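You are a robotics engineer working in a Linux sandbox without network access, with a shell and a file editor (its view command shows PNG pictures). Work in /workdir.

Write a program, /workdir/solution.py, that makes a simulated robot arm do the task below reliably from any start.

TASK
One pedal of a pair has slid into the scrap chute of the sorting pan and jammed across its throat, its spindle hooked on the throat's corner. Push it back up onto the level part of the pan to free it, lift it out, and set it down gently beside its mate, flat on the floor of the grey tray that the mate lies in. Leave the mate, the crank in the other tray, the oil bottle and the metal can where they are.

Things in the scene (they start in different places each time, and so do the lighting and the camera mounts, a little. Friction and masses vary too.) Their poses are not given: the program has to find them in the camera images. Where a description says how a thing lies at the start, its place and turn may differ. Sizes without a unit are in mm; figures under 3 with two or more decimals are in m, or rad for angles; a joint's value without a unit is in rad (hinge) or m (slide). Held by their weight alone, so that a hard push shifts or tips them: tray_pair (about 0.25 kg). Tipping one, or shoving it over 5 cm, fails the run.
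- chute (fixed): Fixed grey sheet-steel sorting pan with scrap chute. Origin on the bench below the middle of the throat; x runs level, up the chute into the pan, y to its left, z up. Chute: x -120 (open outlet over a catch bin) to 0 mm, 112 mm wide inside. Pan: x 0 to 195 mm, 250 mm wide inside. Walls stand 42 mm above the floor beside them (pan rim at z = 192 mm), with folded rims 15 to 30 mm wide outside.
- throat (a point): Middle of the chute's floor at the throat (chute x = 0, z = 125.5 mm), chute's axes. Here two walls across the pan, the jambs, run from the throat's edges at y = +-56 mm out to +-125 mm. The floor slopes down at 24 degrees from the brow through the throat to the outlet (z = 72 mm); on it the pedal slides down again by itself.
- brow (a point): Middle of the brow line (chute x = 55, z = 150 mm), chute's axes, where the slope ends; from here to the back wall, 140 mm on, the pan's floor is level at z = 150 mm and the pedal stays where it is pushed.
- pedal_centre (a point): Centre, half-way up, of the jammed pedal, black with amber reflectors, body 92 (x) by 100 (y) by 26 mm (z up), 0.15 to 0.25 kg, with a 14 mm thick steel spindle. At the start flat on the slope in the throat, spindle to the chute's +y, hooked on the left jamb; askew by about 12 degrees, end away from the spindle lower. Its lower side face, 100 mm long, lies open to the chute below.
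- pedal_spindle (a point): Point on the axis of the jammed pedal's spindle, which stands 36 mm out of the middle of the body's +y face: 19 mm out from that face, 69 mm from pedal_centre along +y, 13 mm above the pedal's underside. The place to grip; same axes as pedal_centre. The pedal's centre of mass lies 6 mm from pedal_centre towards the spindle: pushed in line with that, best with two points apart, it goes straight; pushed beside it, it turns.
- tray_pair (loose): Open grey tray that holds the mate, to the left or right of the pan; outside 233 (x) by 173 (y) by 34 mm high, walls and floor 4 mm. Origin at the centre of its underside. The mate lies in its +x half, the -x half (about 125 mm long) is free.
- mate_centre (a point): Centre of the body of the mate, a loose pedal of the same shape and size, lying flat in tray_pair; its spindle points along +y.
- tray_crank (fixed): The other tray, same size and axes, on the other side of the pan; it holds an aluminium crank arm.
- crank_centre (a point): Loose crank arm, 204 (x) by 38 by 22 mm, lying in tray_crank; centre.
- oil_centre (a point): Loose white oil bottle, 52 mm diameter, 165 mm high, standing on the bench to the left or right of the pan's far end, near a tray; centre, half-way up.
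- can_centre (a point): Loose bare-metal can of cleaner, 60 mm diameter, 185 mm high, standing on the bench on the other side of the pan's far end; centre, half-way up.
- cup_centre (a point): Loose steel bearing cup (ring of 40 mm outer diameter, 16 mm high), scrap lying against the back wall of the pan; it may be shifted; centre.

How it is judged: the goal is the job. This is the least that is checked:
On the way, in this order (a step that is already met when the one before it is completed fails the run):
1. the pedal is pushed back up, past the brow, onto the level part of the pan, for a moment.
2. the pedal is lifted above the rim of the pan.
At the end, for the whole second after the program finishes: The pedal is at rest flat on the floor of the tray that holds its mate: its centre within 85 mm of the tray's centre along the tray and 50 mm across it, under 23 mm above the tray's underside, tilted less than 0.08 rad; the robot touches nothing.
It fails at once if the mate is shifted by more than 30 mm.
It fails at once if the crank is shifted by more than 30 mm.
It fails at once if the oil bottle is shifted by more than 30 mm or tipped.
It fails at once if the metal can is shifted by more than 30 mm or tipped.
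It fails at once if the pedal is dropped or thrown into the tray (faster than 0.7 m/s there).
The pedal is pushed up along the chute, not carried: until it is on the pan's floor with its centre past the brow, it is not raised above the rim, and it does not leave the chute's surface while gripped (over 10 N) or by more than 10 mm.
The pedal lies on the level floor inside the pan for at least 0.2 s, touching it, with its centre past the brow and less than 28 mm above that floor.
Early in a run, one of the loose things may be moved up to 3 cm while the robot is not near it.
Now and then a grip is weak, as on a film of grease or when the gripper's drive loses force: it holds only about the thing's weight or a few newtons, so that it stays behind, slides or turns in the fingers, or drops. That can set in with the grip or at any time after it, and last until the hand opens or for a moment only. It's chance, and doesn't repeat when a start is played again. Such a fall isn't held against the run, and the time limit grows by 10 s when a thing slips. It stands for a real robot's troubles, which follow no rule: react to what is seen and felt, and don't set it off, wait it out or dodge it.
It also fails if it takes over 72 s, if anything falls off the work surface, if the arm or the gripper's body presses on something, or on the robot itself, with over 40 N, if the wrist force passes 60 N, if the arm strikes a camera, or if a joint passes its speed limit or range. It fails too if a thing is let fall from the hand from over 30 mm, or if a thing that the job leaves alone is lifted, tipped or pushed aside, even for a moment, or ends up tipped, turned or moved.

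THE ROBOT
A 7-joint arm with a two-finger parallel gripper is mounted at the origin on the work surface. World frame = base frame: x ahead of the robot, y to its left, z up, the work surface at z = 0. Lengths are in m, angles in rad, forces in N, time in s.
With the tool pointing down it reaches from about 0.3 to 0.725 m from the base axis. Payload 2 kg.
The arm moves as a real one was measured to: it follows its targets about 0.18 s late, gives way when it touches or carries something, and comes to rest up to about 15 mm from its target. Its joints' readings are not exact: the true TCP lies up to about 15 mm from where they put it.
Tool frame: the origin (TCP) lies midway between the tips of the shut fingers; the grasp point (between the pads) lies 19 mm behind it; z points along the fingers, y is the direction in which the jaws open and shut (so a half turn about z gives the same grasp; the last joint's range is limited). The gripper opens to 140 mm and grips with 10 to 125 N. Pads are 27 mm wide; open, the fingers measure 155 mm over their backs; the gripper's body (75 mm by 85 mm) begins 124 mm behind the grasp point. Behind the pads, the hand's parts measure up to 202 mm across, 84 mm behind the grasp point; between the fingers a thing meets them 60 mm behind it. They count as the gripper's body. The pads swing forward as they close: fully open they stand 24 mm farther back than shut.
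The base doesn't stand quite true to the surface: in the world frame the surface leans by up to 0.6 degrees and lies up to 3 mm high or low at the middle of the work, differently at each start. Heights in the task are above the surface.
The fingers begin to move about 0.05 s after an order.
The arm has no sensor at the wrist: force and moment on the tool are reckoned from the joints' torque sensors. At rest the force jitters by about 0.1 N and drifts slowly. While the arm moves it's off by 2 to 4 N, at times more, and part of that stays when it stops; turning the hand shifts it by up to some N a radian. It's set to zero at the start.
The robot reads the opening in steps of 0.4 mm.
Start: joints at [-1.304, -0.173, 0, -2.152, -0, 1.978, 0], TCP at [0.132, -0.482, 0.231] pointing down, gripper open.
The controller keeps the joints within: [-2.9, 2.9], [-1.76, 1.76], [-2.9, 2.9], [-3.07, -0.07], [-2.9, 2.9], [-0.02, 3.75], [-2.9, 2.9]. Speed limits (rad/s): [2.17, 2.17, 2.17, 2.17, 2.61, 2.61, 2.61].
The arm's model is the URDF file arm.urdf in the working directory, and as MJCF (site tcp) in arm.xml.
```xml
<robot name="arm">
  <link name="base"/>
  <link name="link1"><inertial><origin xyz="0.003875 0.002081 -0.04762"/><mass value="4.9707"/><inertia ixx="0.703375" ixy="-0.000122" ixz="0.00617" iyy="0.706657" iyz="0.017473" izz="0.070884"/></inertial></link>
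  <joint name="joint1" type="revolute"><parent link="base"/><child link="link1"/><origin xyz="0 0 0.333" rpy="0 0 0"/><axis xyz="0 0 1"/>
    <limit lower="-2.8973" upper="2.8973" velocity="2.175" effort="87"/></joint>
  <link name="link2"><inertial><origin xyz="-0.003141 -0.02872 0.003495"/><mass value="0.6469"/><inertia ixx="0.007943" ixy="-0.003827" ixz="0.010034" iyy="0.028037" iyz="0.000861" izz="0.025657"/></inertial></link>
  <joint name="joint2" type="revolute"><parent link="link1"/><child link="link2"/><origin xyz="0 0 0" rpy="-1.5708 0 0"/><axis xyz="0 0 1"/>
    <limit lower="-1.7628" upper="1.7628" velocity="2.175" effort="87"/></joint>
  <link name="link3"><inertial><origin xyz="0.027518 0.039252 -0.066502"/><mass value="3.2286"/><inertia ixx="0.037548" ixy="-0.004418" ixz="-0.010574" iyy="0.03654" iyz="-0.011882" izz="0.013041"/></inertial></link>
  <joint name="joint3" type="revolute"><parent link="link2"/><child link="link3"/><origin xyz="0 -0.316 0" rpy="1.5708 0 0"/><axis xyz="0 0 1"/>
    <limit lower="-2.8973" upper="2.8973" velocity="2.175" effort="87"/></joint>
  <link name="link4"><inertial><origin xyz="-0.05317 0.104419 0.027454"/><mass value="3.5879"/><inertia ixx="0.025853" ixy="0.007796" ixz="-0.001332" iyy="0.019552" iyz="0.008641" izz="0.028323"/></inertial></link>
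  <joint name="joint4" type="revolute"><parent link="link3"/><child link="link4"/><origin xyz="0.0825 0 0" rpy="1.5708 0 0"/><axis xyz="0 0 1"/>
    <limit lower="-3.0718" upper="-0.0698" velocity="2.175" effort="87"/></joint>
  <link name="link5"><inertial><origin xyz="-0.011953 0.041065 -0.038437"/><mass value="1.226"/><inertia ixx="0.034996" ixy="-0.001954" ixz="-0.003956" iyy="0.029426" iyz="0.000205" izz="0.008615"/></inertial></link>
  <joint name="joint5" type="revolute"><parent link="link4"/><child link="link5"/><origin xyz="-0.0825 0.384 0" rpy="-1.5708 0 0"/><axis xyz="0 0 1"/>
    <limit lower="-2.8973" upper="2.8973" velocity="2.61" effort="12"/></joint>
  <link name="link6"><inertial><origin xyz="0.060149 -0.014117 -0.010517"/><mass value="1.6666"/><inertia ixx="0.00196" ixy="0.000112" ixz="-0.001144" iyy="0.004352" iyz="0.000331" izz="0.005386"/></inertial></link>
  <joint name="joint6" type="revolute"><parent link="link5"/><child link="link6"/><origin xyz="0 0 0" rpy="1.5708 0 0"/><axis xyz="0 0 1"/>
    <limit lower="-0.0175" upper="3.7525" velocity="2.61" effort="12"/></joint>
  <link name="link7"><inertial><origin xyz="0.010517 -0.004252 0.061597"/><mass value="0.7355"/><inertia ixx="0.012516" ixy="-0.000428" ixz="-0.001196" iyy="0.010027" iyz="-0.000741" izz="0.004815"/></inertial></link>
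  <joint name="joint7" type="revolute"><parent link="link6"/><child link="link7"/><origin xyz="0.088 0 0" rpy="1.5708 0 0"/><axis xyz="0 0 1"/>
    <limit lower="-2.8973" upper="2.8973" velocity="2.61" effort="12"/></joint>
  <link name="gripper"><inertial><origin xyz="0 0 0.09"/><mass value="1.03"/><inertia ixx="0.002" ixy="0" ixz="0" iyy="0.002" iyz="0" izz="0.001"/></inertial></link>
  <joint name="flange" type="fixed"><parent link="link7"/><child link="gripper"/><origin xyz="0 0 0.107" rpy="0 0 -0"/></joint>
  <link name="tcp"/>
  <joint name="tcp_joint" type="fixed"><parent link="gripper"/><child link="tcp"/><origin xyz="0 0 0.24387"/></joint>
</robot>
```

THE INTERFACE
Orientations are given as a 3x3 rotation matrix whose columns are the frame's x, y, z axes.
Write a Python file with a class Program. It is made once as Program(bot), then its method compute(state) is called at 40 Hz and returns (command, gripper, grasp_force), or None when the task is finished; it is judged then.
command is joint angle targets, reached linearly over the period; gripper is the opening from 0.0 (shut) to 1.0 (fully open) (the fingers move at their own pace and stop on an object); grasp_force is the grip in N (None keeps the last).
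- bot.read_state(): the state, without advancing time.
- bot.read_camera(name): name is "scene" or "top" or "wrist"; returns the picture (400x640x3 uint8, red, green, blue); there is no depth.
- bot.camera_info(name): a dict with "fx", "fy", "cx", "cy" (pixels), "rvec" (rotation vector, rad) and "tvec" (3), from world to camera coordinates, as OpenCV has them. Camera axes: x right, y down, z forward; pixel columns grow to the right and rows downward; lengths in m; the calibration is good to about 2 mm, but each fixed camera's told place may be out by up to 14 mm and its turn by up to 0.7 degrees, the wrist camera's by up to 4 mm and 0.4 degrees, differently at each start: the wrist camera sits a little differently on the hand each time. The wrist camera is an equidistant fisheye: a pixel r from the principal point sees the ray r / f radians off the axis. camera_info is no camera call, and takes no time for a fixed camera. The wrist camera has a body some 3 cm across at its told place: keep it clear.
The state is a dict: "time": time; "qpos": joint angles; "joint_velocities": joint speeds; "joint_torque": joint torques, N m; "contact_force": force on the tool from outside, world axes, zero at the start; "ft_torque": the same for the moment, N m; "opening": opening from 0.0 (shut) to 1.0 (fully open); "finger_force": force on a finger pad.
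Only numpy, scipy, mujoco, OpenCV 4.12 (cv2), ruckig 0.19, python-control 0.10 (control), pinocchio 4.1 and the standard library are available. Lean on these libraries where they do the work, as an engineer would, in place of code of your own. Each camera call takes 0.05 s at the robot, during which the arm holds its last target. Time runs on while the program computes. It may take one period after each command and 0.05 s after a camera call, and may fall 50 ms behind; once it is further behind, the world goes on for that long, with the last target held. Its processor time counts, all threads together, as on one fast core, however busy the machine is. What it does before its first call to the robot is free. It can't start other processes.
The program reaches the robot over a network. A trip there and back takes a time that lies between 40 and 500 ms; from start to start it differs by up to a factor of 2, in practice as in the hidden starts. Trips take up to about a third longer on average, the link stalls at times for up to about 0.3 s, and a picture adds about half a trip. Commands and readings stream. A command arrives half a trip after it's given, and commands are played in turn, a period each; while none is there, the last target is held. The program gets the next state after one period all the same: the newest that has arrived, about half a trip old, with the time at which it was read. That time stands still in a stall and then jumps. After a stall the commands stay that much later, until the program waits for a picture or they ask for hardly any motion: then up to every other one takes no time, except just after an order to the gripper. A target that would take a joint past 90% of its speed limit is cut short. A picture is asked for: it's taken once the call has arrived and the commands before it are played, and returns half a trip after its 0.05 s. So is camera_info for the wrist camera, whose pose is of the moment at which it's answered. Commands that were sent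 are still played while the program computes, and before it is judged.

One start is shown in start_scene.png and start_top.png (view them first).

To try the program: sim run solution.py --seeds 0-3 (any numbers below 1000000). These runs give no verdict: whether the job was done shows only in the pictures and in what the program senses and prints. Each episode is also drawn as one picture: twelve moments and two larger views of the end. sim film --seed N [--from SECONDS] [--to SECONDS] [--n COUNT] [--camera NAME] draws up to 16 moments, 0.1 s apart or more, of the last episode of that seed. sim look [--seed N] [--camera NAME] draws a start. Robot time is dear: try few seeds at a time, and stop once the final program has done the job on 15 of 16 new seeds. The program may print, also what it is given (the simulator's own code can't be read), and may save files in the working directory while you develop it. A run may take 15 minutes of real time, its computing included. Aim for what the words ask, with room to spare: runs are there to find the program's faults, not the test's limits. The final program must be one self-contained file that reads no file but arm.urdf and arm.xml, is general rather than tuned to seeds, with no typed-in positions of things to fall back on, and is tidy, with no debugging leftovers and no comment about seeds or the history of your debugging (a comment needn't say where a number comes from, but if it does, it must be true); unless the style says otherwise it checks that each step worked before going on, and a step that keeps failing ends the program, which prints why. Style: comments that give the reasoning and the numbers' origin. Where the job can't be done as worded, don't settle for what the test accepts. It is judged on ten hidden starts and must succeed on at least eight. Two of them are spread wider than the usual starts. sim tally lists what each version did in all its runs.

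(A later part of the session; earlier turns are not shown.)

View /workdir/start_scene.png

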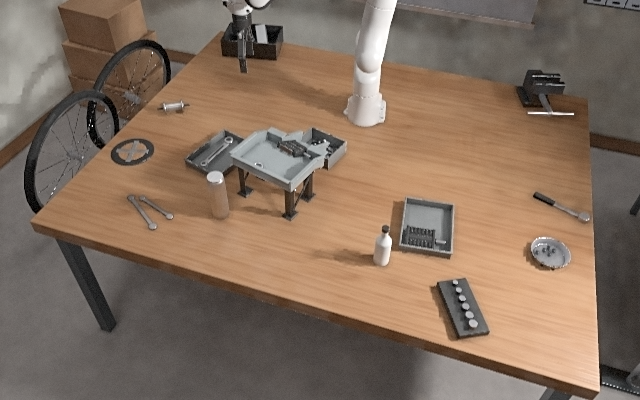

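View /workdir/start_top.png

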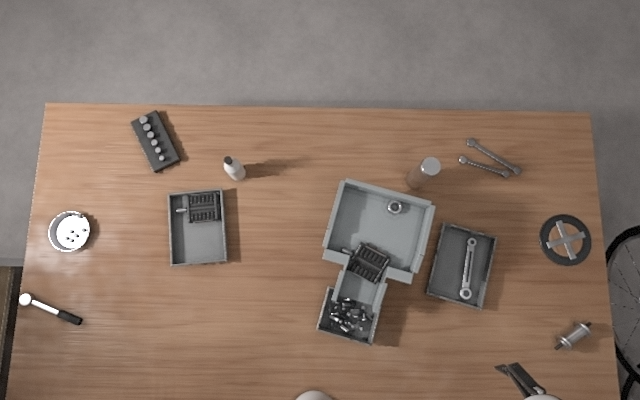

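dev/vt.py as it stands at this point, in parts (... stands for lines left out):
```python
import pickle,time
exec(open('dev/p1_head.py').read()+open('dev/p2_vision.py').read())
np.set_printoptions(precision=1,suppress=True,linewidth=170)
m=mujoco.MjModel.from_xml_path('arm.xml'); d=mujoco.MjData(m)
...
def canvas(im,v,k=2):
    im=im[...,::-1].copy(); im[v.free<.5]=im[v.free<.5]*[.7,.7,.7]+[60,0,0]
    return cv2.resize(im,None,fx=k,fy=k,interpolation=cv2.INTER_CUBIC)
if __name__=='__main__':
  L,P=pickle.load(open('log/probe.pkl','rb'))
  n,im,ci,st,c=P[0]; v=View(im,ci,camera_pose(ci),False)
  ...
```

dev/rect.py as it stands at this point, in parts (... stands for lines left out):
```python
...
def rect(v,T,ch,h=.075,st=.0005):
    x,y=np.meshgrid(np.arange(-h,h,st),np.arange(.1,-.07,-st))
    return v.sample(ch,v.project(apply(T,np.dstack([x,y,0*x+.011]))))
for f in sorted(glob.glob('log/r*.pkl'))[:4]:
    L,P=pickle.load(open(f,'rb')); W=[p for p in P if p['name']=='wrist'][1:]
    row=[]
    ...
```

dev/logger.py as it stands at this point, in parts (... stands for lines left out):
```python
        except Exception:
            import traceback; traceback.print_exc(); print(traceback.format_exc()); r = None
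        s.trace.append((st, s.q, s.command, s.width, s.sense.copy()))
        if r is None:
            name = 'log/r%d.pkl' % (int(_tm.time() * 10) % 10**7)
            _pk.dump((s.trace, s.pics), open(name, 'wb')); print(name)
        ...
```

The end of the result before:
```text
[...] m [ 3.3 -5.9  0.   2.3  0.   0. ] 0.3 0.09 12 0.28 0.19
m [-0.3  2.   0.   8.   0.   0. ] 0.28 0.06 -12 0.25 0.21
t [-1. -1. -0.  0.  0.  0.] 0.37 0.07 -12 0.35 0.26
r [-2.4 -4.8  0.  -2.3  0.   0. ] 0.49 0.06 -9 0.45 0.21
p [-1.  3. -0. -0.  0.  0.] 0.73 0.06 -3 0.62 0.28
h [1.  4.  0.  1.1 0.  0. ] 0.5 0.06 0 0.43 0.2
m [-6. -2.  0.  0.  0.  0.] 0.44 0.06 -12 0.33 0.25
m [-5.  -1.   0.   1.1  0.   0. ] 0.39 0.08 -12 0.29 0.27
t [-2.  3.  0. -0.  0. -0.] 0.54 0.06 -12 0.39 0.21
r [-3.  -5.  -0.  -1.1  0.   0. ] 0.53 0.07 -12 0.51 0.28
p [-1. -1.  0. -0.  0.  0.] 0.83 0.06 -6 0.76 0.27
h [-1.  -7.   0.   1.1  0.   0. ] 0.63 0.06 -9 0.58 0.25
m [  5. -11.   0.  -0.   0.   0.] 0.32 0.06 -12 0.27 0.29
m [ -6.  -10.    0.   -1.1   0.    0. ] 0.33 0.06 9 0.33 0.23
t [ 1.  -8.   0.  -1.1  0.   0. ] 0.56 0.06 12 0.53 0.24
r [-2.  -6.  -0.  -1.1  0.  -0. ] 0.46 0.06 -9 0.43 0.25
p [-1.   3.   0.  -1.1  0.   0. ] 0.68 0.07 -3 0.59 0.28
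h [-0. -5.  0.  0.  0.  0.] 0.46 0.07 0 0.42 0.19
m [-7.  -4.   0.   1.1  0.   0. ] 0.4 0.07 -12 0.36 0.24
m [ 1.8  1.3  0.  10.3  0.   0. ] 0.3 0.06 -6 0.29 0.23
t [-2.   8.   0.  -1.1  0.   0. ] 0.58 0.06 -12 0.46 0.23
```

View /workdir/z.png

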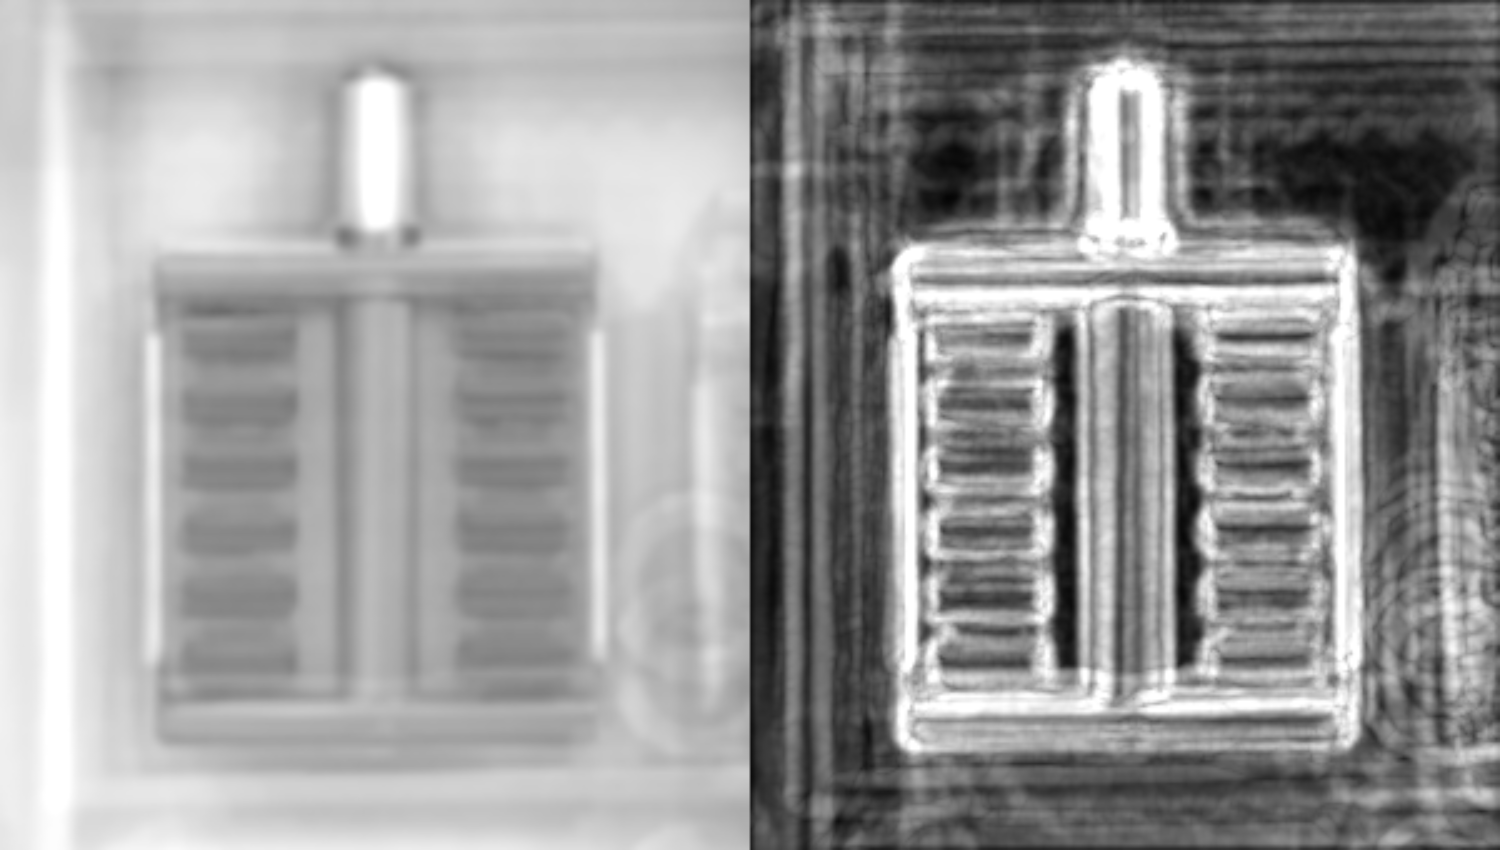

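```bash
cd /workdir; python - <<'E'
h=open('dev/p1_head.py').read()
h='''"""Frees a pedal jammed in a scrap chute and lays it in the tray beside its mate.

The top camera gives rough places. Everything the hand acts on is then measured with the wrist
camera from close by, so that the errors of the joint readings cancel. The pedal is pushed up the
chute with two fingers held apart, gripped across its body at its centre of mass (where a weak
grip has no torque to resist), and lowered until the tray's floor is felt. A pedal that slips is
searched for and picked up again.

Lengths are in m and angles in rad. A "hand" pose is the tool frame turned so that z points up.
"""
import functools

'''+h
h=h.replace('''

# ---------------------------------------------------------------- poses''','''

class Slipped(Exception):
    """The pedal is no longer in the hand."""


# ---------------------------------------------------------------- poses''')
h=h.replace("TRAY_WALL = 0.004\n","TRAY_WALL = 0.004\nBOTTLE_R, BOTTLE_H = 0.030, 0.185         # the larger of oil bottle and can\n")
h=h.replace('''def yaw_of(T):''','''def level(T):
    return pose(*T[:3, 3], yaw=yaw_of(T))


def raised(T, height):
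    return pose(z=height) @ T


def at_height(T, z):
    return raised(T, z - T[2, 3])


def yaw_of(T):''')
h=h.rstrip()+'''


def span(reach, step):
    return np.arange(-round(reach / step), round(reach / step) + 1) * step


def grid(xs, ys, zs=(0.0,)):
    return np.stack(np.meshgrid(xs, ys, zs), axis=-1).reshape(-1, 3)


def along(segments, step):
    """Points on line segments, and the segments' directions there."""
    points, directions = [], []
    for a, b in np.array(segments, float):
        length = np.linalg.norm(b - a)
        n = max(2, int(length / step))
        points.append(a + np.outer((np.arange(n) + 0.5) / n, b - a))
        directions.append(np.tile((b - a) / length, (n, 1)))
    return np.vstack(points), np.vstack(directions)


def loop(points):
    return list(zip(points, np.roll(points, 1, axis=0)))


def rectangle(x, y, z):
    return loop([(-x, -y, z), (x, -y, z), (x, y, z), (-x, y, z)])


def circle(radius, z=0.0):
    return loop([(radius * np.cos(a), radius * np.sin(a), z) for a in np.arange(12) * np.pi / 6])


def pan_edges():
    """Both edges of the folded rims. Their widths and ends were measured in a wrist picture."""
    def top(x, y):
        return x, y, floor_z(x) + WALL
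    jamb = floor_z(0) + WALL
    segments = [(top(x, -PAN_Y), top(x, PAN_Y)) for x in (BACK_X, BACK_X + 0.0145)]
    for side in (-1, 1):
        for out in (0, 0.0145):
            y, chute = side * (PAN_Y + out), side * (CHUTE_Y + out)
            segments += [(top(0.057, y), top(BACK_X, y)), (top(0.005, y), top(0.051, y)),
                         (top(-0.135, chute), top(-0.048, chute))]
        segments += [((x, side * 0.06, jamb), (x, side * PAN_Y, jamb)) for x in (0, -0.030)]
    return segments


PEDAL_CORNERS = corners(-PEDAL, PEDAL)
SPINDLE_CORNERS = corners((-SPINDLE_R, 0, -SPINDLE_R), (SPINDLE_R, SPINDLE_END, SPINDLE_R))
BIN_CORNERS = corners((-0.23, -0.08, 0.0), (-0.1, 0.08, 0.07))  # the catch bin, roughly, from pictures


'''
h=h.replace("BROW_X, BACK_X, OUTLET_X = 0.055, 0.195, -0.120","BROW_X, BACK_X = 0.055, 0.195")
open('dev/p1_head.py','w').write(h)

s=open('dev/p2_vision.py').read()
def cut(s,a,b):
    i=s.index(a); j=s.index(b,i); return s[:i]+s[j:]
s=cut(s,'def along(','def box_outline'); s=cut(s,'def pan_edges','def image_normals'); s=cut(s,'def grid(','def fit_edges')
s=cut(s,'def fit_pedal','def fit_fingers')
s=s.replace("corners((-0.23, -0.08, 0.0), (-0.1, 0.08, 0.07))","BIN_CORNERS")
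s=s.replace('''        self.hide(apply(pedal, corners(-PEDAL - 0.003, PEDAL + 0.003)))
        self.hide(apply(pedal, corners((-0.009, 0, -0.009), (0.009, SPINDLE_END + 0.003, 0.009))))
''','''        for part in (PEDAL_CORNERS, SPINDLE_CORNERS):
            self.hide(apply(pedal, part + 0.003 * np.sign(part)))

    def hide_tray(self, tray):
        self.hide(apply(tray @ pose(z=TRAY[2]), corners(-TRAY - 0.005, TRAY + 0.005)))
''')
s=s.replace('''    angles = np.linspace(0, 2 * np.pi, 13)
    circle = np.c_[np.cos(angles), np.sin(angles), 0 * angles]
    segments = [(r * a, r * b) for r in (CUP_R, 0.013) for a, b in zip(circle, circle[1:])]
''','''    segments = circle(CUP_R) + circle(0.013)
''').replace('''    return search_edges(view, pan @ pose(z=FLOOR_Z + CUP_H), segments, shifts, [0.0], 0.01, 1.2)''','''    cup, score = search_edges(view, pan @ pose(z=FLOOR_Z + CUP_H), segments, shifts, [0.0], 0.01, 1.2)
    return cup if score > 0.45 else None  # in plain sight it scores 0.6 or more''')
s=s.replace('''    T, quality = fit_edges(view, box, box_outline(TRAY, eye_in(view, box)), lambda dl, dw: 3 * dw,
''','''    outline = box_outline(TRAY + [0.001, 0.001, 0], eye_in(view, box))  # the lip looks 1 mm wider
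    T, quality = fit_edges(view, box, outline, lambda dl, dw: 3 * dw,
''')
s=s.replace("class PanTemplate:",'''class DiscTemplate:
    """The top of the bottle or of the can, and a band around it."""
    radius = 0.05

    def __call__(self, x, y):
        r = np.hypot(x, y)
        return r < 0.027, (r > 0.035) & (r < self.radius)


class PanTemplate:''')
s=s.replace("def camera_pose",'''# A pedal from above, as patches: |x| from and to, y from and to (mm), and log brightness; later
# ones lie on top. Measured on the mean of eight wrist pictures. In order: end plates, deck, the
# grooves beside the axle, axle, reflectors' frames, collar, spindle, and the ribs.
PEDAL_PATCHES = [(0, 44, -49.5, 49.5, -0.4), (0, 44, -40.5, 40.5, -0.55), (0, 8.5, -40.5, 40.5, -0.65),
                 (0, 5.5, -40.5, 40.5, -0.4), (43, 46, -33, 33, 0.1), (0, 8.5, 49.5, 54, -0.4),
                 (0, 6, 54, 85, 0.55)] + [(15.5, 39, y - 3.5, y + 3.5, -0.7) for y in np.arange(-31.25, 32, 12.5)]
DECK = 0.011  # the pattern lies about this far above the pedal's centre


def pattern(light, step):
    """What changes little with the lamps: local contrast, and the direction of edges."""
    light = cv2.GaussianBlur(light, (0, 0), 0.6)
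    contrast = np.tanh((light - cv2.GaussianBlur(light, (0, 0), 0.007 / step)) / 0.2)
    gx, gy = (cv2.Sobel(light, cv2.CV_32F, i, 1 - i, scale=0.125) for i in (1, 0))
    energy = gx * gx + gy * gy + 0.025 ** 2
    channels = np.dstack([contrast, (gx * gx - gy * gy) / energy, 2 * gx * gy / energy])
    return cv2.GaussianBlur(channels, (0, 0), 0.8)


@functools.cache
def pedal_pattern(step):
    """The pattern of a pedal, scaled to score 1 on itself, with its columns' x and its rows' y."""
    xs, ys = span(0.052, step), np.arange(-round(0.056 / step), round(0.09 / step)) * step
    x, y = np.meshgrid(abs(xs) * 1000, ys * 1000)
    light = np.zeros(x.shape, np.float32)
    for x0, x1, y0, y1, value in PEDAL_PATCHES:
        inside = np.minimum(np.minimum(x1 - x, x - x0 if x0 else np.inf), np.minimum(y1 - y, y - y0))
        light += (value - light) * np.clip(inside / (1000 * step) + 0.5, 0, 1)
    # The spindle counts double: it alone tells the two ends apart.
    weight = np.where(y < 52, 1.0, 2.0 * (x < 13))[..., None]
    ideal = pattern(light, step)
    template = (ideal - (ideal * weight).sum((0, 1)) / weight.sum()) * weight
    return (template / (template * ideal).sum()).astype(np.float32), xs, ys


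def match_pedal(view, guess, reach, step):
    """Slides the pattern in the guess's own plane; gives the best pose and its score."""
    template, xs, ys = pedal_pattern(step)
    n = round(reach / step)
    x, y = np.meshgrid(*(a[0] + np.arange(-n, len(a) + n) * step for a in (xs, ys)))
    pixels = view.project(apply(guess, np.dstack([x, y, np.full(x.shape, DECK)])))
    seen = pattern(view.sample(view.light, pixels), step) * view.sample(view.free, pixels)[..., None]
    _, score, _, (i, j) = cv2.minMaxLoc(cv2.matchTemplate(seen, template, cv2.TM_CCORR))
    return guess @ pose((i - n) * step, (j - n) * step), score


def best(matches):
    return max(matches, key=lambda match: match[1])


def find_pedal(view, guess, reach, turn):
    """A pedal in the guess's plane, within `reach` and `turn` of it."""
    T, _ = best(match_pedal(view, guess @ pose(yaw=a), reach, 0.002) for a in span(turn, 0.08))
    return best(match_pedal(view, T @ pose(yaw=a), 0.004, 0.001) for a in span(0.04, 0.02))


def stereo_pedal(views, guess):
    """A pedal's full pose, tilt and height included, from pictures taken some way apart."""
    def attempt(T, reach):
        matches = [match_pedal(view, T, reach, 0.0015) for view in views]
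        A, b = np.zeros((3, 3)), np.zeros(3)
        for view, (found, _) in zip(views, matches):  # the point nearest to all lines of sight
            deck = apply(found, (0, 0, DECK))
            ray = deck - view.camera[:3, 3]
            across = np.eye(3) - np.outer(ray, ray) / (ray @ ray)
            A, b = A + across, b + across @ deck
        shift = np.linalg.solve(A, b) - apply(T, (0, 0, DECK))
        return pose(*np.clip(shift, -0.04, 0.04)) @ T, np.mean([score for _, score in matches])

    tilts = grid(span(0.3, 0.3), span(0.3, 0.3))
    T, score = best(attempt(guess @ pose(yaw=yaw, pitch=pitch, roll=roll), 0.025)
                    for yaw in (0, np.pi) for pitch, roll, _ in tilts)
    for step in (0.15, 0.1, 0.1, 0.05, 0.05, 0.025):
        for axis in np.eye(6)[[5, 3, 4]]:
            T, score = best(attempt(T @ nudge(k * step * axis), 0.006) for k in (0, -1, 1))
    return T, score


def camera_pose''')
open('dev/p2_vision.py','w').write(s)
E
cat > dev/p4_job.py <<'E'
# ---------------------------------------------------------------- planning
PLAY = 0.008        # between pad and pedal on the way down to a grip
TIP_HEIGHT = 0.005  # of the finger tips above the pedal's underside in a grip
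CUP_ROOM = 0.038    # pad to cup, centre to centre: half a pad, the cup's radius, and 4.5 mm


def grips():
    """Ways to hold the pedal as (hand in the pedal's frame, width, lever of the weight).

    Across the reflectors the pads can be on the centre of mass. Across the ends they have to
    be beside the spindle."""
    def height(width):
        return TIP_HEIGHT - PEDAL[2] - setback(width)
    for turn in (0, np.pi):
        for y in MASS_Y + np.arange(-0.04, 0.029, 0.004):
            yield pose(0, y, height(2 * PEDAL[0]), turn - np.pi / 2), 2 * PEDAL[0], abs(y - MASS_Y)
        for x in (-0.03, 0.03):
            yield pose(x, 0, height(2 * PEDAL[1]), turn), 2 * PEDAL[1], abs(x)


def clearance(hand, width, obstacles):
    """Distance from the points to the hand and to all the space it passes on its way down."""
    points = apply(inv(hand), obstacles)
    tip, back = setback(width), width / 2 + PAD_THICK
    # Each part as centre x, y, half sizes x, y, and the height of its underside.
    parts = [(0, side * (back - PAD_THICK / 2), PAD_HALF, PAD_THICK / 2, tip - 0.006) for side in (-1, 1)]
    parts += [(0, 0, 0.022, back + 0.026, tip + 0.055),  # links
              (0, 0, 0.045, 0.05, 0.14),                 # body
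              (-0.06, 0, 0.04, 0.045, 0.205)]            # camera
    return min(np.max([abs(points[:, 0] - x) - hx, abs(points[:, 1] - y) - hy, z - points[:, 2]], axis=0).min()
               for x, y, hx, hy, z in parts)


def spot_in_tray(mate, held, width, yaw):
    """The pedal's pose in the tray's frame that leaves it and the fingers the most room."""
    pads = corners((-PAD_HALF, -width / 2 - PAD_THICK, 0), (PAD_HALF, width / 2 + PAD_THICK, 0))
    points = apply(pose(yaw=yaw), np.vstack([PEDAL_CORNERS, SPINDLE_CORNERS, apply(inv(held), pads)]))
    middle = (points.min(axis=0) + points.max(axis=0)) / 2
    wall, face = TRAY_WALL - TRAY[0], apply(mate, PEDAL_CORNERS)[:, 0].min()
    if face - wall < np.ptp(points[:, 0]) + 0.003:
        raise Failure("the mate leaves no room in the tray")
    return pose((wall + face) / 2 - middle[0], -middle[1], TRAY_WALL + PEDAL[2], yaw)


# ---------------------------------------------------------------- the job
FAST, BRISK, CAREFUL, SLOW = 0.35, 0.25, 0.10, 0.05  # m/s
FIRM, LIGHT = 70.0, 10.0  # grip forces, N
PEDAL_WEIGHT = 2.0        # N, the middle of the task's range
SEEN = 0.25               # least score of a pedal's pattern; in plain sight it scores 0.35 to 0.8
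CLEAR_Z = RIM_Z + 0.03    # above the pan's rim, the bottle and the can


def show(T):
    return np.r_[T[:3, 3] * 1e3, Rotation.from_matrix(T[:3, :3]).as_euler("ZYX", degrees=True)].round(1).tolist()


class Program:
    """The job is a generator that yields once per period, with the next command in place."""

    def __init__(self, bot):
        self.bot, self.arm = bot, Arm()
        self.width, self.grip_force = STROKE, FIRM
        self.sense = np.zeros(7)  # the way each joint last slid
        self.state = self.command = None
        self.q = self.where = None  # where the arm is meant to be: joints, and hand coordinates
        self.lens = self.mount = None
        self.pan = self.tray = self.cup = None
        self.mate = None  # in the tray's frame
        self.bottles = []
        self.held = None  # the pedal in the hand's frame, while it is carried
        self.held_width = 0.0
        self.steps = self.job()

    def compute(self, state):
        self.state = state
        try:
            next(self.steps)
        except StopIteration:
            return None
        except Failure as failure:
            self.say(f"giving up: {failure}")
            return None
        return self.command, self.width / STROKE, self.grip_force

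    def say(self, text):
        print(f"{self.state['time']:5.1f} s  {text}")

    def job(self):
        self.q = np.array(self.state["qpos"])
        self.where = coordinates(self.hand(), self.q[0])
        self.survey()
        self.calibrate()
        pedal = yield from self.free_pedal()
        for attempt in range(4):
            try:
                if attempt:
                    pedal = yield from self.approach(pedal)
                yield from self.pick(pedal)
                spot = yield from self.carry()
                pedal = yield from self.place(spot)
            except Slipped as slip:
                self.say(str(slip))
                pedal = None
            if pedal is None:
                pedal = yield from self.search_pedal()
            if self.lies_in_tray(pedal):
                self.say("the pedal lies in the tray beside its mate")
                return
        raise Failure("four tries did not get the pedal into the tray")

    # ------------------------------------------------------------ moving
    def hand(self):
        """The hand's measured pose. The camera is on its -x side."""
        return self.arm.tool(self.state["qpos"]) @ DOWN

    def lag(self):
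        """How far the hand is from where it is meant to be."""
        return self.hand()[:3, 3] - self.where[:3]

    def opening(self):
        return self.state["opening"] * STROKE

    def goal(self, hand):
        """Coordinates of a hand pose, with the yaw that keeps the last joint nearest to 0."""
        return coordinates(hand, np.arctan2(hand[1, 3], hand[0, 3]))

    def reaches(self, hand):
        x, y, _, yaw = self.goal(hand)[:4]
        q = self.q.copy()
        q[0], q[6] = np.arctan2(y, x), np.arctan2(y, x) - yaw
        return self.arm.solve(hand @ DOWN, q) is not None

    def within_reach(self, hand):
        """The pose, drawn towards the base as far as needed. For views, which need not be exact."""
        for _ in range(12):
            if self.reaches(hand):
                break
            hand = pose(*-0.02 * hand[:2, 3]) @ hand
        return hand

    def steer(self, q, velocity=np.zeros(7), acceleration=np.zeros(7)):
        load = np.array([0, 0, 0.0 if self.held is None else PEDAL_WEIGHT])
        self.q, self.command = q, self.arm.target(q, velocity, acceleration, self.sense, load)

    def move(self, *legs):
        """Follows straight legs, each a (hand pose, speed). Stops if a carried pedal is lost."""
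        places = blend(self.where, [(self.goal(hand), speed) for hand, speed in legs])
        path = [self.q]
        for where in places[1:]:
            path.append(self.arm.solve(pose(*where) @ DOWN, path[-1]))
            if path[-1] is None:
                raise Failure(f"the hand cannot reach {where[:3].round(2)}")
        velocity = np.gradient(path, PERIOD, axis=0)
        acceleration = np.gradient(velocity, PERIOD, axis=0)
        for i in range(1, len(path)):
            # A joint's friction is turned round over four periods, centred on its reversal.
            ahead = velocity[min(i + 2, len(path) - 1)]
            self.sense = np.clip(self.sense + 0.5 * np.sign(ahead) * (abs(ahead) > 0.002), -1, 1)
            self.steer(path[i], velocity[i], acceleration[i])
            yield
            glide = min(i + 6, len(path) - 1)  # the target leads the path by about this much
            self.q, self.where = path[glide], places[glide]
            self.check_grip()

    def check_grip(self):
        if self.held is not None and self.opening() < self.held_width - 0.015:
            raise Slipped("the fingers have closed: the pedal has slipped out")

    def wait(self, seconds):
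        self.steer(self.q)
        for _ in range(round(seconds / PERIOD)):
            yield

    def rest(self, call=None):
        """Waits until the arm stands still. A call to the wrist camera returns only once all
        commands are played, whatever the network's delay; its answer is handed on."""
        for _ in range(4):
            yield from self.wait(0.25)
            answer = call() if call else self.bot.camera_info("wrist")
            self.state = self.bot.read_state()
            if abs(self.state["joint_velocities"]).max() < 0.02:
                break
        self.say(f"   lag {(self.lag()*1e3).round(1)} w {self.opening()*1e3:.1f} {self.state['finger_force']:.0f}") #DBG
        self.check_grip()
        return answer

    def look(self):
        image = yield from self.rest(lambda: self.bot.read_camera("wrist"))
        tool = self.hand() @ DOWN
        view = View(image, self.lens, tool @ self.mount, True)
        view.hide_hand(tool, self.opening())
        return view

    def travel(self, hand):
        """Goes to a pose with the empty hand, by way of a height that is clear of everything."""
        top = max(self.pan[2, 3] + CLEAR_Z, hand[2, 3])
        here = level(pose(*self.where))
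        legs = [(at_height(here, top), BRISK)] if here[2, 3] < top - 0.01 else []
        yield from self.move(*legs, (at_height(level(hand), top), FAST))
        if hand[2, 3] < top or tilt_of(hand) > 0.01:
            yield from self.move((hand, BRISK))

    # ------------------------------------------------------------ finding things
    def survey(self):
        """Rough places of the pan, the mate's tray, the bottle and the can, from the top camera."""
        info = self.bot.camera_info("top")
        view = View(self.bot.read_camera("top"), info, camera_pose(info), False)
        yaws, grey = np.radians(span(45, 3)), view.greyness()
        rim = pose(PanTemplate.CENTRE, z=RIM_Z - 0.01)
        # The areas searched cover what the arm can reach. Grey on wood scores 2 at best.
        plane, score = search(view, grey, pose(0.55) @ rim, (0.25, 0.4), yaws, PanTemplate(), 0.004)
        if score < 0.9:
            raise Failure("the top camera shows no pan")
        self.pan = plane @ inv(rim)
        self.say(f"pan {show(self.pan)} {score:.2f}") #DBG
        view.hide_pan(self.pan)
        # The mate lies in the middle of the tray's +x half, its spindle evenly between the walls.
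        self.mate = pose(0.062, (PEDAL[1] - SPINDLE_END) / 2, TRAY_WALL + PEDAL[2])
        trays = []
        for side in (-1, 1):
            area = pose(0.5, self.pan[1, 3] + side * 0.38, 2 * TRAY[2])
            plane, score = search(view, grey, area, (0.25, 0.25), yaws, BoxTemplate(TRAY, 0.015), 0.004)
            tray = at_height(plane, 0)
            patch = apply(self.mate, grid(span(0.035, 0.005), span(0.035, 0.005)))
            full, free = (np.median(view.sample(view.light, view.project(apply(tray, patch * [end, 1, 1]))[None]))
                          for end in (1, -1))
            trays.append((tray, free - full))  # the black mate darkens one half
            self.say(f"tray {show(tray)} {score:.2f} {free-full:.2f}") #DBG
            view.hide_tray(tray)
            pale = np.where(view.light > np.median(view.light) - 0.2, grey, -1)
            area = self.pan @ pose(BACK_X, side * 0.36, BOTTLE_H - 0.025)
            self.bottles.append(search(view, pale, area, (0.18, 0.22), [0.0], DiscTemplate(), 0.004)[0])
        self.tray, darker = best(trays)
        if darker < 0.15:
            raise Failure("the top camera shows no tray with a pedal in it")

    def calibrate(self):
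        """Corrects the wrist camera's told mount so that it sees the pads where they are."""
        image, self.lens = self.bot.read_camera("wrist"), self.bot.camera_info("wrist")
        tool = self.hand() @ DOWN
        view = View(image, self.lens, camera_pose(self.lens), True)
        shift, quality = fit_fingers(view, tool, self.opening())
        self.say(f"mount {(shift*1e3).round(1)} {quality:.2f}") #DBG
        if quality < 0.4 or np.linalg.norm(shift) > 0.008:  # more than the mount can be out
            shift = np.zeros(3)
        self.mount = pose(*-shift) @ inv(tool) @ view.camera

    def see_pan(self, view, reach):
        pan, quality = fit_pan(view, self.pan, reach)
        self.say(f"pan {show(pan)} {quality:.2f}") #DBG
        if quality > 0.7:
            self.pan = pan
        return quality > 0.7

    def see_tray(self, view, reach):
        tray, quality = fit_tray(view, self.tray, reach)
        self.say(f"tray {show(tray)} {quality:.2f}") #DBG
        if quality > 0.7:
            self.tray = tray
        return quality > 0.7

    def see_mate(self, view):
        mate, score = find_pedal(view, self.tray @ self.mate, 0.03, 0.08)
        self.say(f"mate {show(inv(self.tray) @ mate)} {score:.2f}") #DBG
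        if score > SEEN:
            self.mate = inv(self.tray) @ mate

    def see_pedal_in_pan(self, view):
        """The pedal on the slope or on the level floor, and the cup."""
        on_slope = find_pedal(view, self.pan @ RAMP @ pose(-0.045, 0, PEDAL[2], -0.15), 0.04, 0.32)
        on_level = find_pedal(view, self.pan @ pose(0.10, 0, FLOOR_Z + PEDAL[2]), 0.046, 0.48)
        pedal, score = best([on_slope, on_level])
        self.say(f"pedal {show(inv(self.pan) @ pedal)} {on_slope[1]:.2f} {on_level[1]:.2f}") #DBG
        if score < SEEN:
            raise Failure("the pedal is not to be seen in the pan")
        view.hide_pedal(pedal)
        cup = find_cup(view, self.pan)
        if cup is not None:
            self.cup = cup
            self.say(f"cup {show(inv(self.pan) @ cup)}") #DBG
        return pedal

    def see_held(self, view):
        """Measures how the pedal sits in the fingers, where it may have slid or turned."""
        hand, pads = self.hand(), pose(z=setback(self.held_width) + 0.01)
        square, plain = match_pedal(view, hand @ self.held, 0.016, 0.001)
        turned, score = best(match_pedal(view, hand @ pads @ pose(pitch=a) @ inv(pads) @ self.held, 0.02, 0.002)
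                             for a in span(1.2, 0.2))
        self.say(f"held {show(inv(hand @ self.held) @ square)} {plain:.2f} turned {np.degrees(tilt_of(turned)):.0f} {score:.2f}") #DBG
        if plain > SEEN and tilt_of(turned) < 0.3:
            self.held[0, 3] = (inv(hand) @ square)[0, 3]
            view.hide_pedal(hand @ self.held)
            return True
        view.hide_pedal(turned)
        return False

    def lies_in_tray(self, pedal):
        """Whether it is flat, at floor height, within the walls and clear of the mate."""
        local = inv(self.tray) @ pedal
        points = apply(local, np.vstack([PEDAL_CORNERS, SPINDLE_CORNERS]))
        self.say(f"in tray? {show(local)}") #DBG
        return (tilt_of(local) < 0.06 and local[2, 3] < TRAY_WALL + PEDAL[2] + 0.006
                and np.all(abs(points[:, :2]) < TRAY[:2]) and local[0, 3] < self.mate[0, 3] - 2 * PEDAL[0] + 0.006)

    def search_pedal(self):
        """Finds a pedal that is not where it should be, below the hand, from two views."""
        lost = level(self.hand())
        self.held, self.width, self.grip_force = None, min(STROKE, self.held_width + 0.02), FIRM
        high = self.pan[2, 3] + CLEAR_Z + 0.02
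        yield from self.move((at_height(level(pose(*self.where)), max(high, self.where[2])), BRISK))
        self.width = STROKE
        views = []
        for side in (-1, 1):  # this puts the camera 60 mm to either side of the place
            yield from self.move((self.within_reach(at_height(lost, high) @ pose(0.05, side * 0.06 - 0.024)), FAST))
            views.append((yield from self.look()))
        self.see_tray(views[-1], 0.04)
        mate = self.tray @ self.mate
        plain = [view.free.copy() for view in views]
        for view in views:
            view.hide_pedal(mate)
        floors = [self.tray[2, 3] + 0.025, self.pan[2, 3] + FLOOR_Z + 0.02]
        guesses = [best(match_pedal(view, at_height(lost, z) @ pose(yaw=a), 0.17, 0.0025)
                        for a in np.arange(24) * np.pi / 24)[0] for view in views for z in floors]
        pedal, score = best(stereo_pedal(views, guess) for guess in guesses)
        self.say(f"found {show(pedal)} {score:.2f} pan {show(inv(self.pan) @ pedal)}") #DBG
        if score < SEEN:
            raise Failure("the pedal cannot be found")
        return pedal

    # ------------------------------------------------------------ freeing the pedal
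    def free_pedal(self):
        """Pushes until the pedal is seen on the level floor; gives its pose there."""
        rough, above = self.pan, self.within_reach(self.pan @ pose(0.10, -0.02, 0.29))
        yield from self.travel(above)
        view = yield from self.look()
        if not self.see_pan(view, 0.048):
            raise Failure("the wrist camera does not show the pan")
        shift = pose(*(self.pan - rough)[:3, 3])  # the top camera is out by much the same everywhere
        self.tray, self.bottles = shift @ self.tray, [shift @ bottle for bottle in self.bottles]
        pedal = self.see_pedal_in_pan(view)
        for _ in range(3):
            yield from self.push(pedal)
            view = yield from self.look()
            self.see_pan(view, 0.02)
            pedal = self.see_pedal_in_pan(view)
            if (inv(self.pan) @ pedal)[0, 3] > BROW_X + 0.035:
                self.say("the pedal is free and lies on the level floor")
                return pedal
        raise Failure("three pushes did not get the pedal onto the level floor")

    def push(self, pedal):
        """Pushes the pedal's lower face past the brow, and ends above the pedal, turned to grip it."""
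        gap = 0.056  # the fingers then have 20 mm of room to either wall of the chute

        def fingers(x, y, lift=0.0):
            """The pads' leading edges at x, 10 mm above the floor: the face is 26 mm high."""
            return level(self.pan @ pose(x - PAD_HALF, y, floor_z(x) + 0.010 + lift - setback(gap)))

        local = inv(self.pan) @ pedal
        start, end = apply(local, PEDAL_CORNERS)[:, 0].min() - 0.010, BROW_X + 0.002
        y = mass = apply(local, (0, MASS_Y, 0))[1]
        if start < 2 * PAD_HALF:  # the fingers start between the chute's walls
            y = np.clip(mass, -0.005, 0.005)
        # If the cup lies where a finger will have to go, the pedal is steered aside once it is
        # out of the throat. Up to 1 in 2, the line of the push stays between the two fingers.
        bend, aside = min(max(start + 0.02, 0.008), end), 0.0
        if self.cup is not None:
            offset = (inv(self.pan) @ self.cup)[1, 3] - mass
            aside = -np.sign(offset) * np.clip(CUP_ROOM - abs(offset), 0, (end - bend) / 2)
        self.width = gap
        yield from self.travel(at_height(fingers(start, y), self.pan[2, 3] + CLEAR_Z))
        yield from self.move((fingers(start, y, 0.045), BRISK), (fingers(start, y), CAREFUL))
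        yield from self.rest()
        if np.linalg.norm(self.lag()) < 0.008:
            yield from self.move((fingers(bend, y), SLOW), (fingers(end, y + aside), SLOW))
            away = fingers(end - 0.008, y + aside, 0.01)
        else:
            self.say("the fingers have landed on something")
            away = fingers(start, y, 0.01)
        # The last joint keeps furthest from its limit at the tray if the camera faces the pan there.
        turn = np.copysign(np.pi / 2, self.tray[1, 3] - self.pan[1, 3])
        above = level(self.pan @ pose(end + PEDAL[0], y + aside, CLEAR_Z, turn))
        yield from self.move((away, CAREFUL), (at_height(away, above[2, 3]), BRISK))
        self.width = STROKE
        yield from self.move((self.within_reach(above), FAST))

    # ------------------------------------------------------------ picking it up
    def obstacles(self):
        """Points on the top edges of all that stands about."""
        things = [(self.pan, pan_edges() + loop(BIN_CORNERS[[1, 3, 7, 5]])),
                  (self.tray, rectangle(*TRAY[:2], 2 * TRAY[2]) + rectangle(*TRAY[:2] - TRAY_WALL, 2 * TRAY[2])),
                  (self.tray @ self.mate, rectangle(*PEDAL) + rectangle(*PEDAL - [0.01, 0.01, 0])
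                   + [((0, 0, SPINDLE_R), (0, SPINDLE_END, SPINDLE_R))])]
        # The bottle and the can are known only roughly, hence the wider circle.
        things += [(at_height(bottle, BOTTLE_H), circle(BOTTLE_R + 0.01)) for bottle in self.bottles]
        if self.cup is not None:
            things.append((self.cup, circle(CUP_R)))
        return np.vstack([apply(T, along(segments, 0.004)[0]) for T, segments in things])

    def choose_grip(self, pedal):
        """The grip with room around it, the least lever, and the least turning of the hand."""
        obstacles, options = self.obstacles(), []
        for grip, width, lever in grips():
            hand = pedal @ grip
            room = clearance(hand, width + 2 * PLAY, obstacles)
            turn = abs(self.goal(hand)[3] - self.where[3])
            options.append((lever + 10 * max(0.0, 0.004 - room) + 0.004 * turn, room, grip, width))
        for _, room, grip, width in sorted(options, key=lambda option: option[0]):
            if room > -0.003 and self.reaches(pedal @ grip) and self.reaches(pedal @ grip @ pose(z=0.06)):
                self.say(f"grip {show(grip)} room {room*1e3:.1f}") #DBG
                return grip, width
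        raise Failure("there is no room to grip the pedal")

    def approach(self, pedal):
        """Goes close above a pedal that was found from afar, and measures it again from there."""
        grip, _ = self.choose_grip(pedal)
        yield from self.travel(pedal @ grip @ pose(z=0.06))
        view = yield from self.look()
        closer, score = find_pedal(view, pedal, 0.012, 0.08)
        self.say(f"closer {show(inv(pedal) @ closer)} {score:.2f}") #DBG
        if score < SEEN:
            raise Slipped("the pedal is not where it was seen")
        return closer

    def pick(self, pedal):
        """Grips the pedal from just above it and lifts it clear of the rim."""
        if tilt_of(pedal) < 0.04:  # that much is the error of the joint readings
            pedal = level(pedal)
        grip, width = self.choose_grip(pedal)
        hand = pose(*-self.lag()[:2]) @ pedal @ grip
        self.held_width, self.width = width, width + 2 * PLAY
        if abs(self.goal(hand)[3] - self.where[3]) > 0.6:
            yield from self.travel(hand @ pose(z=0.06))
        yield from self.move((hand @ pose(z=0.045), CAREFUL), (hand, CAREFUL))
        yield from self.rest()
        if self.lag()[2] > 0.010:
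            raise Slipped("a finger has landed on something")
        for _ in range(3):
            self.width = 0.0
            yield from self.wait(0.2)
            yield from self.rest()
            if abs(self.opening() - width) > 0.012:
                raise Slipped("the fingers have missed the pedal")
            if self.state["finger_force"] > FIRM / 2:
                break
            self.say("the grip is weak: gripping again")
            self.width = width + PLAY
            yield from self.wait(0.4)
        else:
            raise Failure("the gripper has no force")
        self.held = inv(grip)
        top = at_height(level(hand), max(self.pan[2, 3] + CLEAR_Z, hand[2, 3] + 0.05))
        yield from self.move((hand @ pose(z=0.04), CAREFUL), (top, BRISK))
        if not self.see_held((yield from self.look())):
            yield from self.move((hand @ pose(z=0.04), BRISK))
            yield from self.set_down(hand)
            raise Slipped("the pedal did not sit square in the fingers and was put back")

    # ------------------------------------------------------------ setting it down
    def carry(self):
        """Brings the pedal close above the tray's free half; gives the hand's pose for setting it down."""
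        def spot():
            hands = [level(self.tray @ spot_in_tray(self.mate, self.held, self.held_width, yaw) @ inv(self.held))
                     for yaw in (0, np.pi)]
            hands = [hand for hand in hands if self.reaches(hand)]
            if not hands:
                raise Failure("the tray is out of reach")
            return min(hands, key=lambda hand: abs(self.goal(hand)[3] - self.where[3]))

        yield from self.move((self.within_reach(at_height(spot(), self.where[2])), BRISK))
        for close, reach in ((False, 0.06), (True, 0.015)):  # the tray may have been moved
            view = yield from self.look()
            self.see_held(view)
            if not self.see_tray(view, reach):
                raise Failure("the wrist camera does not show the tray")
            if close:
                self.see_mate(view)
            else:
                yield from self.move((raised(spot(), 0.055), BRISK))
        return pose(*-self.lag()[:2]) @ spot()

    def set_down(self, hand):
        """Lowers the pedal until it is felt to rest, and lets go. True if that was at the hand pose."""
        for depth in (0.010, 0.020):  # the arm is soft: 10 mm too deep presses with about 7 N
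            yield from self.move((raised(hand, -depth), SLOW))
            yield from self.rest()
            if self.lag()[2] > 0.004:
                break
        else:
            raise Failure("no floor is felt under the pedal")
        if self.hand()[2, 3] > hand[2, 3] + 0.006:
            # It touches early, so it has slid or turned in the fingers. A light grip lets it settle.
            self.say("the pedal touches early: easing the grip")
            self.grip_force = LIGHT
            yield from self.wait(0.5)
            yield from self.rest()
        height = self.hand()[2, 3]
        self.say(f"touch at {(height-hand[2,3])*1e3:.1f}") #DBG
        self.held = None
        yield from self.move((at_height(hand, height), SLOW))
        self.width, self.grip_force = self.held_width + 0.006, FIRM  # there is little room beside the fingers
        yield from self.wait(0.2)
        yield from self.rest()
        yield from self.move((at_height(hand, height) @ pose(z=0.045), CAREFUL))
        return abs(height - hand[2, 3]) < 0.012

    def place(self, hand):
        """Sets the pedal down; gives its pose as then seen in the tray, or None if in doubt."""
        pedal = hand @ self.held
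        yield from self.move((raised(hand, 0.042), CAREFUL))
        if not (yield from self.set_down(hand)):
            return None
        self.width = STROKE
        yield from self.move((raised(hand, 0.11), BRISK))
        view = yield from self.look()
        self.see_tray(view, 0.015)
        x, y = (inv(self.tray) @ pedal)[:2, 3]
        guess = self.tray @ pose(x, y, TRAY_WALL + PEDAL[2], yaw_of(pedal) - yaw_of(self.tray))
        pedal, score = find_pedal(view, guess, 0.02, 0.16)
        self.say(f"score {score:.2f}") #DBG
        self.see_mate(view) #DBG
        return pedal if score > SEEN and self.lies_in_tray(pedal) else None
E
cat > dev/build.sh <<'E'
cd /workdir; cat dev/p1_head.py dev/p2_vision.py dev/p3_arm.py dev/p4_job.py > dev/full.py; cat dev/full.py dev/logger.py > dev/logged.py
python - <<'X'
import re
s=open('dev/full.py').read()
s=re.sub(r'def show\(T\):\n.*\n\n\n','',s)
open('solution.py','w').write(''.join(l for l in s.splitlines(True) if '#DBG' not in l))
X
E
sed -i "s/        if r is None:/        if r is None:\n            s.bot.read_camera('top')/" dev/logger.py
sh dev/build.sh
cat > dev/off1.py <<'E'
exec(open('dev/vt.py').read().split("if __name__")[0])
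import glob
for f in sorted(glob.glob('log/r*.pkl'))[:4]:
    L,P=pickle.load(open(f,'rb')); W=[p for p in P if p['name']=='wrist'][1:]
    for k,g in [(0,'r'),(2,'p'),(3,'h'),(4,'m'),(5,'m'),(6,'m2'),(6,'t')]:
        p=W[k]; tool=fk(p['st']['qpos']); v=View(p['im'],p['lens'],tool@p['mount'],True); nx=W[min(k+1,6)]; v.hide_hand(tool,p['st']['opening']*.14)
        s=np.sign(p['tray'][1,3]-p['pan'][1,3]); H=tool@DOWN@inv(pose(0,.006,-.009-setback(.092),s*np.pi/2))
        if g=='r': T=nx['pan']@RAMP@pose(-.055,-.002,.013,-.22)
        if g=='p': T=nx['pan']@pose(.105,.005,.163)
        if g=='h': T=H
        if g=='m': v.hide_pedal(H)
        if g[0] in 'mt': tr=fit_tray(v,nx['tray'],.02)[0]; T=tr@pose(.062,-.018,.017) if g!='t' else tr@pose(-.05,-.018,.017)
        T2,sc=find_pedal(v,T,.03,.08 if g[0]=='m' else .4)
        zs=[match_pedal(v,T2@pose(z=z),.006,.001)[1] for z in span(.012,.003)]
        print(g,show(inv(T)@T2),round(sc,2),(np.argmax(zs)-4)*3, round(find_pedal(v,T@pose(yaw=np.pi),.04,.4)[1],2), round(find_pedal(v,T@pose(yaw=np.pi/2),.04,.4)[1],2))
E
python dev/off1.py
```

```text
r [-3.1 -1.7  0.  -3.4  0.   0. ] 0.55 -6 0.47 0.12
p [ 0.   4.   0.  -1.1  0.   0. ] 0.65 -3 0.47 0.2
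h [ 1.   2.   0.  -1.1  0.   0. ] 0.48 0 0.4 0.13
m [-0.8 -2.1  0.   4.6  0.   0. ] 0.32 12 0.25 0.23
m [-1.8 -2.1  0.   3.4  0.   0. ] 0.37 -12 0.24 0.23
m2 [-0.9 -1.1 -0.   4.6  0.   0. ] 0.4 -12 0.26 0.18
t [ 0.  1.  0. -0.  0. -0.] 0.47 -12 0.29 0.27
r [-3.3 -3.7  0.  -3.4  0.   0. ] 0.59 0 0.5 0.26
p [-1.   3.  -0.  -1.1  0.   0. ] 0.78 0 0.58 0.24
h [1.  4.  0.  1.1 0.  0. ] 0.51 0 0.4 0.16
m [-2.  -3.   0.   1.1  0.   0. ] 0.52 -12 0.36 0.28
m [-2.  -2.9 -0.   2.3  0.   0. ] 0.51 -12 0.34 0.25
m2 [-3.  -3.   0.   1.1  0.   0. ] 0.56 -9 0.38 0.19
t [-2.  5. -0. -0.  0.  0.] 0.64 -6 0.39 0.27
r [-3.3 -4.7 -0.  -2.3  0.   0. ] 0.61 6 0.57 0.27
p [-1.  0.  0. -0.  0.  0.] 0.85 3 0.71 0.22
h [-1.  -7.   0.   1.1  0.   0. ] 0.61 -6 0.53 0.15
m [  9. -14.   0.  -0.   0.   0.] 0.3 -9 0.23 0.27
m [ -3.  -13.    0.   -1.1   0.    0. ] 0.36 -3 0.28 0.22
m2 [-2.   1.   0.  -1.1  0.   0. ] 0.51 -3 0.36 0.26
t [-0. -8.  0.  0.  0. -0.] 0.63 6 0.58 0.22
r [-2.3 -3.8  0.  -3.4  0.  -0. ] 0.55 9 0.49 0.22
p [-1.   3.   0.  -1.1  0.   0. ] 0.71 0 0.56 0.26
h [-0. -5.  0.  0.  0.  0.] 0.45 0 0.36 0.18
m [-3.9 -5.9  0.   2.3  0.   0. ] 0.47 -12 0.39 0.3
m [-4.9 -1.3  0.   2.3  0.   0. ] 0.41 -12 0.31 0.24
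m2 [-4.  -5.9  0.   2.3  0.   0. ] 0.5 -12 0.4 0.25
t [-1.  10.   0.  -1.1  0.   0. ] 0.64 -9 0.44 0.25
```

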